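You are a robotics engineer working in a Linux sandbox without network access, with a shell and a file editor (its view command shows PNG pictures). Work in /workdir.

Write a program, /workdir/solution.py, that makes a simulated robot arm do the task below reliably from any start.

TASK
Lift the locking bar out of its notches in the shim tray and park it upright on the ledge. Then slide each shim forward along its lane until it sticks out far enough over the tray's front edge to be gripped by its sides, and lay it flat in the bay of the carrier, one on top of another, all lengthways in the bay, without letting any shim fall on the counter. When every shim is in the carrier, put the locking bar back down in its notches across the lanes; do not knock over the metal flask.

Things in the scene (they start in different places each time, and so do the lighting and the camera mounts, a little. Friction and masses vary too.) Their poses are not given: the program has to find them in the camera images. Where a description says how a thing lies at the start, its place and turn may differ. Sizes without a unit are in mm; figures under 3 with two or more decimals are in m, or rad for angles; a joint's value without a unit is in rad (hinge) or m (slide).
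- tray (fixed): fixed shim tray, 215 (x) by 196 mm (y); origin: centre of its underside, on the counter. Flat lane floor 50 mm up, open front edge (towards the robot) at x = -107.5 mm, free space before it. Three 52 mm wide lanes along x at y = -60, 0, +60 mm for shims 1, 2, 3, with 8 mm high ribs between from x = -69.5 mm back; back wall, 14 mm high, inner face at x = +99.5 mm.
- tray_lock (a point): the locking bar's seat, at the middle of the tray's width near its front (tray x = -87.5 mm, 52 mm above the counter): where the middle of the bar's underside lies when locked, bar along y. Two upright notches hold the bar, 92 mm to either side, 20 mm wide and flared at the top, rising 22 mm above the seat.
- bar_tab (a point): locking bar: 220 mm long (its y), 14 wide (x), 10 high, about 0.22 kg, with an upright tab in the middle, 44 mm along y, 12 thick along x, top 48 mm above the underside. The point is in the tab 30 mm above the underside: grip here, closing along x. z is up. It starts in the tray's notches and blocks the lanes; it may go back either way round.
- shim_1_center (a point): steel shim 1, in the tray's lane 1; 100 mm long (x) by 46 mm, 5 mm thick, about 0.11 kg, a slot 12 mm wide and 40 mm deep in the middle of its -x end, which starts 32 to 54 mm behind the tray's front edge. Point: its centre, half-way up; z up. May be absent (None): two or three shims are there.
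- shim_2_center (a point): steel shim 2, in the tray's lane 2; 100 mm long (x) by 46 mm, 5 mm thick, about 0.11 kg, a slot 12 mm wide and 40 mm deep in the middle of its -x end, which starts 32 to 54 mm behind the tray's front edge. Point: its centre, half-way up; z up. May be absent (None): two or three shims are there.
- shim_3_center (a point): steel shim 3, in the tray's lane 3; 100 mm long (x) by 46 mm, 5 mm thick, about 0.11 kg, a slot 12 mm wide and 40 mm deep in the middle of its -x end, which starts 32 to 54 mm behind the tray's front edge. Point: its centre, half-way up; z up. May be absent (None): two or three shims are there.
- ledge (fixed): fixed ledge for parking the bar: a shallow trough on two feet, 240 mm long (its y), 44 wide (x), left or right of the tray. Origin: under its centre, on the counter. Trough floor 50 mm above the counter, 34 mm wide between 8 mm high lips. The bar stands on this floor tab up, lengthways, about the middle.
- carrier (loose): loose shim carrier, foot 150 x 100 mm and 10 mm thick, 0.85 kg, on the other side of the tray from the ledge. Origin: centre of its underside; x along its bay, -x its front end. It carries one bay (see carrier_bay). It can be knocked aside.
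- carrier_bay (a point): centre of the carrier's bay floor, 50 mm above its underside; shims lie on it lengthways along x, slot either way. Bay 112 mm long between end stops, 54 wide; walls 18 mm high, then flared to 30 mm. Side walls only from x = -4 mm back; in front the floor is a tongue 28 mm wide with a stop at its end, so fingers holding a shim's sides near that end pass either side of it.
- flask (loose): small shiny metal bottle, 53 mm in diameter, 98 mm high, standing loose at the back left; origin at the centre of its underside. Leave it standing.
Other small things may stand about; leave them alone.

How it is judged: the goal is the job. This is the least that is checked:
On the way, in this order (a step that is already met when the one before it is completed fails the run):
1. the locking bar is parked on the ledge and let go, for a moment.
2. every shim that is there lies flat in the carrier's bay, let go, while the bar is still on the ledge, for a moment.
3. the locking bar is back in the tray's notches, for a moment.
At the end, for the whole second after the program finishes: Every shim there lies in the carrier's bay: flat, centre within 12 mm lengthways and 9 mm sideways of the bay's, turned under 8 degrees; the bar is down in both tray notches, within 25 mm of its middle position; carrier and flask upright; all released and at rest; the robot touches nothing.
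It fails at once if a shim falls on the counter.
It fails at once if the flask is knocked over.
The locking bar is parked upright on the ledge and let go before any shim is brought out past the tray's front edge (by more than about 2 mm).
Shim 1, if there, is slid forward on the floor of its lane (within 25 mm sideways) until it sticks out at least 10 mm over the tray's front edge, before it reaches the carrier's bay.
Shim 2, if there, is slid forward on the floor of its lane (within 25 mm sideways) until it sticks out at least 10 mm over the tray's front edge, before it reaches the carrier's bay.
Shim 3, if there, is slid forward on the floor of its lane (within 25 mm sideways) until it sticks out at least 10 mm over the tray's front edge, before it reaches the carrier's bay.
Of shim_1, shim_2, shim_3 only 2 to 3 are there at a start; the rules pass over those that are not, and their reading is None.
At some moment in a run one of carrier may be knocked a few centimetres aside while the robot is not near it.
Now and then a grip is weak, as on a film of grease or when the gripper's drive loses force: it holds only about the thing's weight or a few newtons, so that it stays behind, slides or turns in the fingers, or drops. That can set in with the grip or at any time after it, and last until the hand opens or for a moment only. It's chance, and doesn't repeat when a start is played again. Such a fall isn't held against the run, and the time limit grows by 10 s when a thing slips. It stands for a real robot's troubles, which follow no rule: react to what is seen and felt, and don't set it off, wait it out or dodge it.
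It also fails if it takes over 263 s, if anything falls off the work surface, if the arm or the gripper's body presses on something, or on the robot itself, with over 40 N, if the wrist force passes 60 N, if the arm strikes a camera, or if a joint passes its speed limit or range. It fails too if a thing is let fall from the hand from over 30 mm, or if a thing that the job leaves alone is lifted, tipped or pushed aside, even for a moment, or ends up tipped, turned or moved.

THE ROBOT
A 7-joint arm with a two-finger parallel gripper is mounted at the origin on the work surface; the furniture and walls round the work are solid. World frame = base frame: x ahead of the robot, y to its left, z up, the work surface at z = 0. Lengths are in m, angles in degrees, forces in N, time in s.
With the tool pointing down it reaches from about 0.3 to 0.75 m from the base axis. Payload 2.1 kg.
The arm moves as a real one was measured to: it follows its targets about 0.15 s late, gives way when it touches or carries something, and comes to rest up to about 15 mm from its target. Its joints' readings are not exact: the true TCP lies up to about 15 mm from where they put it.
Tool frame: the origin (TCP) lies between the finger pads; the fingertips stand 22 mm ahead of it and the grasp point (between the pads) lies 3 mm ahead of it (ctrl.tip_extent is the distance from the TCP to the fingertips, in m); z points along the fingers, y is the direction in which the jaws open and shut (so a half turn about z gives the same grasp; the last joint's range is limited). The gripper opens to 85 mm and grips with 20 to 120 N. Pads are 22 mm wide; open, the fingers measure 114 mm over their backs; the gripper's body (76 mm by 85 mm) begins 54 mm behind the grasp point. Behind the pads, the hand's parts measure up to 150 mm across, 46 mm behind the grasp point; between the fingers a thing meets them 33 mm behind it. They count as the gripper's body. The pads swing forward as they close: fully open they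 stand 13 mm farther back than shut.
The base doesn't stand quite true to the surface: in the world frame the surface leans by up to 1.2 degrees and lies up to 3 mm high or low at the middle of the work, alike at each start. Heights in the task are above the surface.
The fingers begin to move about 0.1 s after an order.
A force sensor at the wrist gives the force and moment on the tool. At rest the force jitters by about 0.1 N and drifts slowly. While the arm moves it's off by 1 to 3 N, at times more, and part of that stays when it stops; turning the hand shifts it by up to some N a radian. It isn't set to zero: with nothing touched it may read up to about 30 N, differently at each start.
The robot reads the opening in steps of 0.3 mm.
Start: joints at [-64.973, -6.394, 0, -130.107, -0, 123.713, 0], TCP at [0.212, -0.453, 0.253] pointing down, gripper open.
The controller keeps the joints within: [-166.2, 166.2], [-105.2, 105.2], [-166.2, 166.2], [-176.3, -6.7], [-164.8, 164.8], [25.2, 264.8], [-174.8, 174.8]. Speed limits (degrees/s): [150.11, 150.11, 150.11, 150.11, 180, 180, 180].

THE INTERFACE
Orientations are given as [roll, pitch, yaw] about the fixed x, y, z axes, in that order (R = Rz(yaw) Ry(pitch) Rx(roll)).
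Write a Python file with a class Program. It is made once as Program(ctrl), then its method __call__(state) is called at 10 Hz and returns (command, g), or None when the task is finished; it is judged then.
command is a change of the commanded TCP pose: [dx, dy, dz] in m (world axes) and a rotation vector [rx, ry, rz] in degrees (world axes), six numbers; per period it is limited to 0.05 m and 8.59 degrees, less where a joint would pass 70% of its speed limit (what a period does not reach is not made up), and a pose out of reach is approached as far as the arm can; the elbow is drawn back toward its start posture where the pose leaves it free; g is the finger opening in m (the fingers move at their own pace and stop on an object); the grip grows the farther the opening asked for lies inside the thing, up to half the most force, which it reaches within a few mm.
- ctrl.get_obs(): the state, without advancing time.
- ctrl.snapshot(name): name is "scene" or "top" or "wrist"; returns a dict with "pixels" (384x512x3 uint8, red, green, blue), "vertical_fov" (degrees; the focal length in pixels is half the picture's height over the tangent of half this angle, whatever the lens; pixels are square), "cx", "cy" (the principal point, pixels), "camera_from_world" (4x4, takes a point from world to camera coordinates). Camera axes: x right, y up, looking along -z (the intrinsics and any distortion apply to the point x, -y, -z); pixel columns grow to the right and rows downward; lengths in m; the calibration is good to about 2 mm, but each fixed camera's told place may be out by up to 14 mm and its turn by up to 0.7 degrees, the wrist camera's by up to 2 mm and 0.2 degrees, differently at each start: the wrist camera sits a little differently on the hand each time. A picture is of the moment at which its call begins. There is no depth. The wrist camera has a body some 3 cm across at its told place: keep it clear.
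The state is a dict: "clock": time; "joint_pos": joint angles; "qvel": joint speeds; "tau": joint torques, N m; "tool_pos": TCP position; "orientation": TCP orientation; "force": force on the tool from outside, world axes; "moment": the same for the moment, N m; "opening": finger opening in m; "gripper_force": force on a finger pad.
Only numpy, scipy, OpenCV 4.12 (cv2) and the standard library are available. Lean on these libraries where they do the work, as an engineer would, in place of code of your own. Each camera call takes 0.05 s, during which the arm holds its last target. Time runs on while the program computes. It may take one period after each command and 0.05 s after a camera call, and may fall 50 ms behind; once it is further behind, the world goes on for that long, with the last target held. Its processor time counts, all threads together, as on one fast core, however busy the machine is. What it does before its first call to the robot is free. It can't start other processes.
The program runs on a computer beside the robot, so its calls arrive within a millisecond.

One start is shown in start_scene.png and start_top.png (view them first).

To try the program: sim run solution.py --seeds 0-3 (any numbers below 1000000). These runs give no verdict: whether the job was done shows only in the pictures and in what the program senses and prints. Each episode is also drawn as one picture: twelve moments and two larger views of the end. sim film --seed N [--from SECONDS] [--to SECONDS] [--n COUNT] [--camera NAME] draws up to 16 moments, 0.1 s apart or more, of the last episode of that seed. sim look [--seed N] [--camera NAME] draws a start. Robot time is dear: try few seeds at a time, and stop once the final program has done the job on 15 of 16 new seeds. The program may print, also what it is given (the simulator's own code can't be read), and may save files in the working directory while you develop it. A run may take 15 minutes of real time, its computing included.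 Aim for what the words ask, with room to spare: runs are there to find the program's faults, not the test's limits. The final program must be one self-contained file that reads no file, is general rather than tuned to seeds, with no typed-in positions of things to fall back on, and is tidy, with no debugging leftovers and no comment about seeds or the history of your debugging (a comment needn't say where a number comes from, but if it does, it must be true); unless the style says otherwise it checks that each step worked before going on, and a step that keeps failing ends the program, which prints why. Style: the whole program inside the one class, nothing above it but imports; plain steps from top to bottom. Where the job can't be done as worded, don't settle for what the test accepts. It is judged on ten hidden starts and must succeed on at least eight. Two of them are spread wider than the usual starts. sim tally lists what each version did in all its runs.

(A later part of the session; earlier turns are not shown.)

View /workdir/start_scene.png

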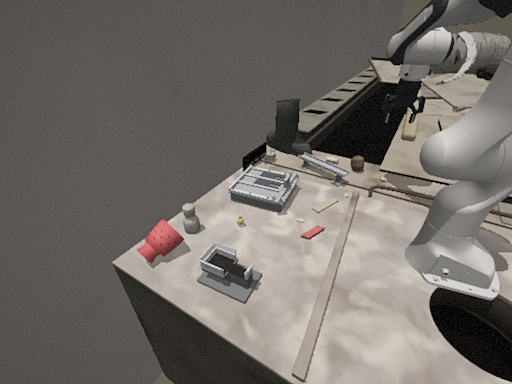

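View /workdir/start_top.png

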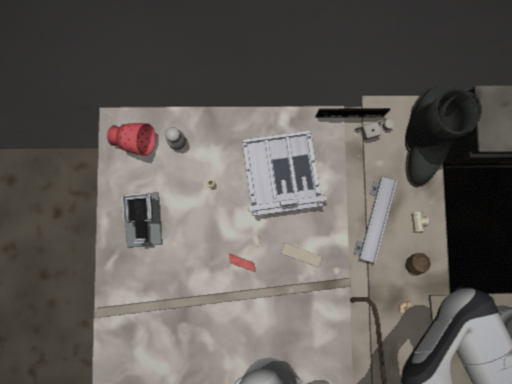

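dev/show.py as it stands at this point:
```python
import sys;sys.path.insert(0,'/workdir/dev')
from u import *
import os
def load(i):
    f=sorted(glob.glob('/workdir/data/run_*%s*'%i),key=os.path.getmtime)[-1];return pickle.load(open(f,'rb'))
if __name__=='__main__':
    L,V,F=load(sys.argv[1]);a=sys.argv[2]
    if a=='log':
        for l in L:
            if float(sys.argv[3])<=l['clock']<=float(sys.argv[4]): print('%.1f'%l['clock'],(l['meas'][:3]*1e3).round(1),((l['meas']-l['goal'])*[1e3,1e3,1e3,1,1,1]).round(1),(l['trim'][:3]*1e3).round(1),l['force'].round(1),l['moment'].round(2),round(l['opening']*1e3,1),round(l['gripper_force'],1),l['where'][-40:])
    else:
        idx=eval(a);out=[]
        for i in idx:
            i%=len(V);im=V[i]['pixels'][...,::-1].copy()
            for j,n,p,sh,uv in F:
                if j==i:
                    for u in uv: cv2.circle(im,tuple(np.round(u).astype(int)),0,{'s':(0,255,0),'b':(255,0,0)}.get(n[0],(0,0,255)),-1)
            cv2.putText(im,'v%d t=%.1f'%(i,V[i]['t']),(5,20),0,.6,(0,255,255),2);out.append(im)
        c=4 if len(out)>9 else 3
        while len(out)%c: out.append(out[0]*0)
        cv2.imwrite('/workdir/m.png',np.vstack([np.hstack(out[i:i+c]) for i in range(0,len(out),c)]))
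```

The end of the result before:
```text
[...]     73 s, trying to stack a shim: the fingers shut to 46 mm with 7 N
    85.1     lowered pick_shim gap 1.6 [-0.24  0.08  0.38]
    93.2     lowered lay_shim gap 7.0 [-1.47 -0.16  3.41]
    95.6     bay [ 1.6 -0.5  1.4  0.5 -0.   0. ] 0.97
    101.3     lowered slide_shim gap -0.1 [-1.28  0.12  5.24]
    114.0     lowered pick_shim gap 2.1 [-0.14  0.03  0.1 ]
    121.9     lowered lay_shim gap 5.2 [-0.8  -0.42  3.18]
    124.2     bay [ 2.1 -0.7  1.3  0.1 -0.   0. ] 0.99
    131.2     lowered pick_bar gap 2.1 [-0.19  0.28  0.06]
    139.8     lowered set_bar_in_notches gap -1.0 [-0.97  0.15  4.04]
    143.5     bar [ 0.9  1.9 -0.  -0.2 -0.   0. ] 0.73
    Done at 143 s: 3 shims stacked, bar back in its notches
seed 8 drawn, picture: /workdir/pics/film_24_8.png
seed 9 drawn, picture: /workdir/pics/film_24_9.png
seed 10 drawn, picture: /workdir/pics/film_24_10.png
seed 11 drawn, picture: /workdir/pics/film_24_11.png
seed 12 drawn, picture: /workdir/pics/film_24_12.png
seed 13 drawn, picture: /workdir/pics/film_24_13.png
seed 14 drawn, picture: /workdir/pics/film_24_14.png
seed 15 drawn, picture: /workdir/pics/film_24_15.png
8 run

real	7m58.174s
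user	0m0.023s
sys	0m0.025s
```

```bash
cd /workdir; python3 - <<'E'
import sys;sys.path.insert(0,'dev')
from show import *
for id in ('19245880771','19415673896','19246235786'):
    L,V,F=load(id);print(id)
    for i,l in enumerate(L):
        if l['where'].endswith('/grip') and not L[i-1]['where'].endswith('/grip'): print(round(l['clock'],1),[(round(m['opening']*1e3,1),round(m['gripper_force'],1)) for m in L[i:i+13]])
L,V,F=load('19246235786');print([(i,round(v['t'],1)) for i,v in enumerate(V) if 112<v['t']<140])
L,V,F=load('19460906328');print([(i,round(v['t'],1)) for i,v in enumerate(V) if 90<v['t']<140])
E
python3 dev/show.py 19246235786 log 113.4 116.2;  python3 dev/show.py 19245907021 "[0,22,24,25,27,29,-2,-1]"; cp m.png m1.png
```

View /workdir/m1.png

```text
19245880771
12.4 [(45.1, 0.0), (45.1, 0.0), (31.9, 0.0), (16.6, 0.0), (11.2, 59.7), (11.2, 59.9), (11.2, 59.9), (11.2, 59.9), (11.2, 59.9), (11.2, 59.9), (11.2, 59.6), (11.2, 59.5), (11.2, 59.3)]
41.4 [(64.1, 0.0), (64.1, 0.0), (50.9, 0.0), (43.7, 60.6), (43.7, 60.6), (45.4, 16.7), (45.8, 5.0), (45.8, 4.7), (45.8, 4.6), (45.8, 4.6), (59.0, 0.0), (66.1, 0.0), (66.1, 0.0)]
55.5 [(64.1, 0.0), (64.1, 0.0), (50.9, 0.0), (43.7, 60.6), (43.7, 60.6), (45.4, 18.8), (45.8, 2.8), (45.8, 2.6), (45.8, 2.6), (45.8, 2.6), (59.0, 0.0), (66.1, 0.0), (66.1, 0.0)]
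69.9 [(64.1, 0.0), (64.1, 0.0), (50.9, 0.0), (43.7, 60.6), (43.7, 60.6), (44.1, 51.8), (45.8, 8.8), (45.8, 7.9), (45.8, 7.9), (45.8, 7.9), (59.0, 0.0), (66.1, 0.0), (66.1, 0.0)]
84.0 [(64.1, 0.0), (64.1, 0.0), (50.9, 0.0), (43.7, 60.6), (43.7, 60.7), (43.7, 60.7), (43.7, 60.7), (43.7, 60.7), (43.7, 60.7), (43.7, 60.7), (43.7, 61.0), (43.7, 61.0), (43.7, 61.1)]
113.9 [(64.1, 0.0), (64.1, 0.0), (50.9, 0.0), (43.7, 60.5), (43.7, 60.6), (43.7, 60.6), (43.7, 60.6), (43.7, 60.6), (43.7, 60.6), (43.7, 60.6), (43.7, 61.1), (43.7, 61.1), (43.7, 61.1)]
132.7 [(45.1, 0.0), (45.1, 0.0), (31.9, 0.0), (16.6, 0.0), (11.2, 59.8), (11.2, 60.0), (11.2, 60.1), (11.2, 60.2), (11.2, 60.2), (11.2, 60.2), (11.2, 59.7), (11.2, 59.6), (11.2, 59.6)]
19415673896
12.7 [(45.1, 0.0), (45.1, 0.0), (31.9, 0.0), (16.6, 0.0), (11.2, 60.4), (11.2, 59.3), (11.2, 59.4), (11.2, 59.4), (11.2, 59.4), (11.2, 59.4), (11.2, 59.0), (11.2, 59.0), (11.2, 59.0)]
42.3 [(64.1, 0.0), (64.1, 0.0), (50.9, 0.0), (43.7, 60.4), (43.7, 61.1), (45.4, 16.6), (45.8, 6.1), (45.8, 5.5), (45.8, 5.5), (45.8, 5.5), (59.0, 0.0), (66.1, 0.0), (66.1, 0.0)]
56.8 [(64.1, 0.0), (64.1, 0.0), (50.9, 0.0), (43.7, 60.5), (43.7, 60.5), (43.7, 60.6), (43.7, 60.6), (43.7, 60.6), (43.7, 60.6), (43.7, 60.6), (43.7, 61.0), (43.7, 61.0), (43.7, 61.0)]
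87.1 [(64.1, 0.0), (64.1, 0.0), (50.9, 0.0), (43.7, 60.4), (43.7, 60.4), (43.7, 60.4), (43.7, 60.4), (43.7, 60.4), (43.7, 60.4), (43.7, 60.4), (43.7, 61.0), (43.7, 61.0), (43.7, 61.0)]
116.4 [(64.1, 0.0), (64.1, 0.0), (50.9, 0.0), (43.7, 60.3), (43.7, 60.3), (43.7, 60.3), (43.7, 60.3), (43.7, 60.3), (43.7, 60.3), (43.7, 60.4), (43.7, 61.0), (43.7, 61.0), (43.7, 61.0)]
134.8 [(45.1, 0.0), (45.1, 0.0), (31.9, 0.0), (16.6, 0.0), (11.2, 60.4), (11.2, 59.7), (11.2, 59.7), (11.2, 59.8), (11.2, 59.8), (11.2, 59.8), (11.2, 59.3), (11.2, 59.3), (11.2, 59.3)]
19246235786
12.8 [(45.1, 0.0), (45.1, 0.0), (31.9, 0.0), (16.6, 0.0), (10.8, 59.4), (10.8, 59.3), (10.8, 59.4), (10.8, 59.4), (10.8, 59.4), (10.8, 59.5), (10.8, 59.0), (10.8, 58.7), (10.8, 58.7)]
41.0 [(64.1, 0.0), (64.1, 0.0), (50.9, 0.0), (43.7, 60.4), (43.7, 60.5), (43.7, 60.5), (43.7, 60.5), (43.7, 60.5), (43.7, 60.5), (43.7, 60.5), (43.7, 61.0), (43.7, 61.0), (43.7, 61.0)]
69.3 [(64.1, 0.0), (64.1, 0.0), (50.9, 0.0), (43.7, 60.4), (43.7, 60.4), (43.7, 60.4), (43.7, 60.4), (43.7, 60.4), (43.7, 60.4), (43.7, 60.4), (43.7, 60.9), (43.7, 60.9), (43.7, 60.9)]
95.9 [(64.1, 0.0), (64.1, 0.0), (50.9, 0.0), (43.7, 60.4), (43.7, 60.5), (43.7, 60.5), (43.7, 60.5), (43.7, 60.5), (43.7, 60.4), (43.7, 60.4), (43.7, 61.0), (43.7, 61.0), (43.7, 61.0)]
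112.9 [(45.1, 0.0), (45.1, 0.0), (31.9, 0.0), (16.6, 0.0), (11.2, 58.7), (11.2, 58.8), (11.2, 58.8), (11.2, 58.9), (11.2, 59.0), (11.2, 59.0), (11.2, 58.5), (11.2, 58.3), (11.2, 58.3)]
124.9 [(45.1, 0.0), (45.1, 0.0), (31.9, 0.0), (16.6, 0.0), (11.2, 60.0), (11.2, 59.0), (11.2, 59.0), (11.2, 59.0), (11.2, 59.0), (11.2, 59.0), (11.2, 58.6), (11.2, 58.5), (11.2, 58.5)]
144.0 [(45.1, 0.0), (45.1, 0.0), (31.9, 0.0), (16.6, 0.0), (11.2, 59.5), (11.2, 59.6), (11.2, 59.6), (11.2, 59.6), (11.2, 59.6), (11.2, 59.6), (11.2, 59.2), (11.2, 59.1), (11.2, 59.1)]
[(54, 113.7), (55, 114.2), (56, 114.9), (57, 125.7), (58, 126.3), (59, 126.9), (60, 130.1), (61, 130.1), (62, 130.6), (63, 131.1), (64, 131.7), (65, 137.8)]
[(41, 90.3), (42, 90.9), (43, 94.0), (44, 94.0), (45, 94.5), (46, 95.0), (47, 95.6), (48, 99.3), (49, 109.3), (50, 109.8), (51, 110.5), (52, 113.4), (53, 113.5), (54, 113.9), (55, 114.5), (56, 115.0), (57, 118.8), (58, 128.7), (59, 129.3), (60, 129.9), (61, 132.9), (62, 132.9), (63, 133.4), (64, 133.9), (65, 134.5)]
113.5 [ 456.7 -309.2   91.6] [ 0.3 -0.3 -1.8  0.1 -0.  -0. ] [ 2.7 -2.5 -2.8] [0.4 0.6 7.3] [ 0.22  0.34 -0.02] 11.2 58.8 persist/replace_bar/pick_bar/grip
113.6 [ 456.7 -309.1   91.6] [ 0.3 -0.3 -1.9  0.1 -0.  -0. ] [ 2.7 -2.5 -2.8] [0.2 0.9 8.2] [ 0.27  0.4  -0.02] 11.2 58.9 persist/replace_bar/pick_bar/grip
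113.7 [ 456.7 -309.1   91.6] [ 0.3 -0.3 -4.3  0.1 -0.  -0. ] [-2.7  2.5  4. ] [0.4 0.7 8.5] [ 0.26  0.4  -0.02] 11.2 59.0 sist/replace_bar/pick_bar/rise/move/tick
113.8 [ 456.7 -309.2   91.6] [ 0.4 -0.3 -9.9  0.1 -0.  -0. ] [-2.7  2.5  4. ] [0.4 0.4 6.9] [ 0.15  0.38 -0.03] 11.2 59.0 sist/replace_bar/pick_bar/rise/move/tick
113.9 [ 456.8 -309.3   91.8] [  0.5  -0.4 -16.4   0.   -0.1   0.1] [-2.7  2.5  4. ] [ 0.9 -0.   2. ] [ 0.1   0.15 -0.02] 11.2 58.5 sist/replace_bar/pick_bar/rise/move/tick
114.0 [ 457.3 -309.8   93.6] [  0.9  -0.9 -20.4  -0.   -0.3   0.1] [-2.7  2.5  4. ] [ 1.3 -0.2  0.4] [ 0.07  0.04 -0.02] 11.2 58.3 sist/replace_bar/pick_bar/rise/move/tick
114.1 [ 457.8 -310.2   98.4] [  1.4  -1.3 -17.9  -0.   -0.5   0.1] [-2.7  2.5  4. ] [ 1.  -0.3  0.8] [ 0.07  0.06 -0.02] 11.2 58.3 sist/replace_bar/pick_bar/rise/move/tick
114.2 [ 458.1 -310.   105.7] [  1.8  -1.1 -12.8  -0.   -0.6   0.2] [-2.7  2.5  4. ] [0.5 0.2 0.7] [ 0.07  0.05 -0.02] 11.2 58.3 sist/replace_bar/pick_bar/rise/move/tick
114.4 [ 458.  -309.3  114.4] [ 1.7 -0.4 -9.4 -0.  -0.7  0.2] [-2.7  2.5  4. ] [1.4 0.3 2. ] [ 0.08  0.06 -0.02] 11.2 58.4 sist/replace_bar/pick_bar/rise/move/tick
114.5 [ 457.7 -309.   116.1] [  1.3  -0.1 -14.6  -0.   -0.6   0.3] [-2.7  2.5  4. ] [1.5 0.1 1.6] [ 0.07  0.07 -0.02] 11.2 58.4 sist/replace_bar/pick_bar/rise/move/tick
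114.6 [ 457.5 -308.9  117.1] [  1.1  -0.  -20.5  -0.   -0.6   0.3] [-2.7  2.5  4. ] [ 1.3 -0.1  0.7] [ 0.07  0.07 -0.01] 11.2 58.4 sist/replace_bar/pick_bar/rise/move/tick
114.7 [ 457.8 -309.   121. ] [  1.4  -0.1 -21.9  -0.   -0.6   0.3] [-2.7  2.5  4. ] [ 1.5 -0.2  0.2] [ 0.07  0.08 -0.01] 11.2 58.4 sist/replace_bar/pick_bar/rise/move/tick
114.8 [ 458.5 -309.3  128.3] [  2.2  -0.4 -16.7  -0.1  -0.7   0.4] [-2.7  2.5  4. ] [ 1.5 -0.5  1.2] [ 0.05  0.05 -0.01] 11.2 58.4 sist/replace_bar/pick_bar/rise/move/tick
114.9 [ 458.8 -309.3  136.4] [ 2.4 -0.4 -6.4 -0.1 -0.7  0.4] [-3.5  2.6  4. ] [ 1.5 -0.6  1.3] [ 0.05  0.05 -0.02] 11.2 58.4 st/replace_bar/pick_bar/lower/lower/tick
115.0 [ 458.  -308.6  143.5] [ 1.6  0.3  2.9 -0.1 -0.7  0.5] [-4.1  2.6  4. ] [ 1.5 -0.3  1.9] [ 0.06  0.07 -0.02] 11.2 58.4 st/replace_bar/pick_bar/lower/lower/tick
115.1 [ 457.3 -308.1  143.6] [ 1.   0.8  5.2 -0.1 -0.6  0.5] [-4.4  2.3  4. ] [1.6 0.1 1. ] [ 0.05  0.07 -0.02] 11.2 58.4 st/replace_bar/pick_bar/lower/lower/tick
115.2 [ 456.6 -307.4  142.9] [ 0.3  1.5  6.7 -0.  -0.4  0.6] [-4.5  1.7  4. ] [ 1.6 -0.3  1.3] [ 0.06  0.06 -0.02] 11.2 58.4 st/replace_bar/pick_bar/lower/lower/tick
115.3 [ 456.  -307.1  141.4] [-0.4  1.8  7.4  0.1 -0.1  0.6] [-4.4  1.1  4. ] [1.7 0.  1.5] [ 0.06  0.06 -0.02] 11.2 58.3 st/replace_bar/pick_bar/lower/lower/tick
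115.4 [ 455. -307.  139.] [-1.4  1.9  7.2  0.3  0.2  0.5] [-3.9  0.5  4. ] [ 1.9 -0.1  1.3] [ 0.06  0.04 -0.02] 11.2 58.3 st/replace_bar/pick_bar/lower/lower/tick
115.5 [ 454.  -306.9  136.4] [-2.4  2.   6.8  0.5  0.5  0.4] [-3.1 -0.2  4. ] [ 1.5 -0.1  1.6] [ 0.05  0.04 -0.02] 11.2 58.3 st/replace_bar/pick_bar/lower/lower/tick
115.6 [ 453.1 -306.8  134.1] [-3.3  2.1  6.7  0.7  0.8  0.4] [-2. -1.  4.] [ 1.  -0.2  1.9] [ 0.06  0.02 -0.01] 11.2 58.3 st/replace_bar/pick_bar/lower/lower/tick
115.7 [ 452.3 -306.5  132.1] [-4.   2.3  6.9  0.7  1.   0.4] [-1.  -1.8  4. ] [ 1.2 -0.1  1.4] [ 0.05  0.01 -0.01] 11.2 58.3 st/replace_bar/pick_bar/lower/lower/tick
115.8 [ 451.7 -306.3  130.3] [-4.7  2.6  7.3  0.8  1.2  0.5] [ 0.1 -2.7  4. ] [ 1.5 -0.1  1.7] [ 0.06  0.01 -0.02] 11.2 58.3 st/replace_bar/pick_bar/lower/lower/tick
115.9 [ 451.7 -306.6  128.6] [-4.7  2.3  7.8  0.8  1.2  0.5] [ 1.1 -3.5  4. ] [ 1.7 -0.2  1.5] [ 0.08  0.03 -0.01] 11.2 58.3 st/replace_bar/pick_bar/lower/lower/tick
116.0 [ 452.7 -307.7  126.7] [-3.6  1.2  8.1  0.7  0.9  0.3] [ 2.2 -3.9  4. ] [0.8 0.2 1.3] [ 0.06  0.02 -0.01] 11.2 58.3 st/replace_bar/pick_bar/lower/lower/tick
116.1 [ 454.1 -308.9  124.5] [-2.3 -0.   8.1  0.6  0.6  0.2] [ 3.  -3.9  4. ] [ 1.4 -0.5  2. ] [ 0.07  0.02 -0.03] 11.2 58.3 st/replace_bar/pick_bar/lower/lower/tick
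```

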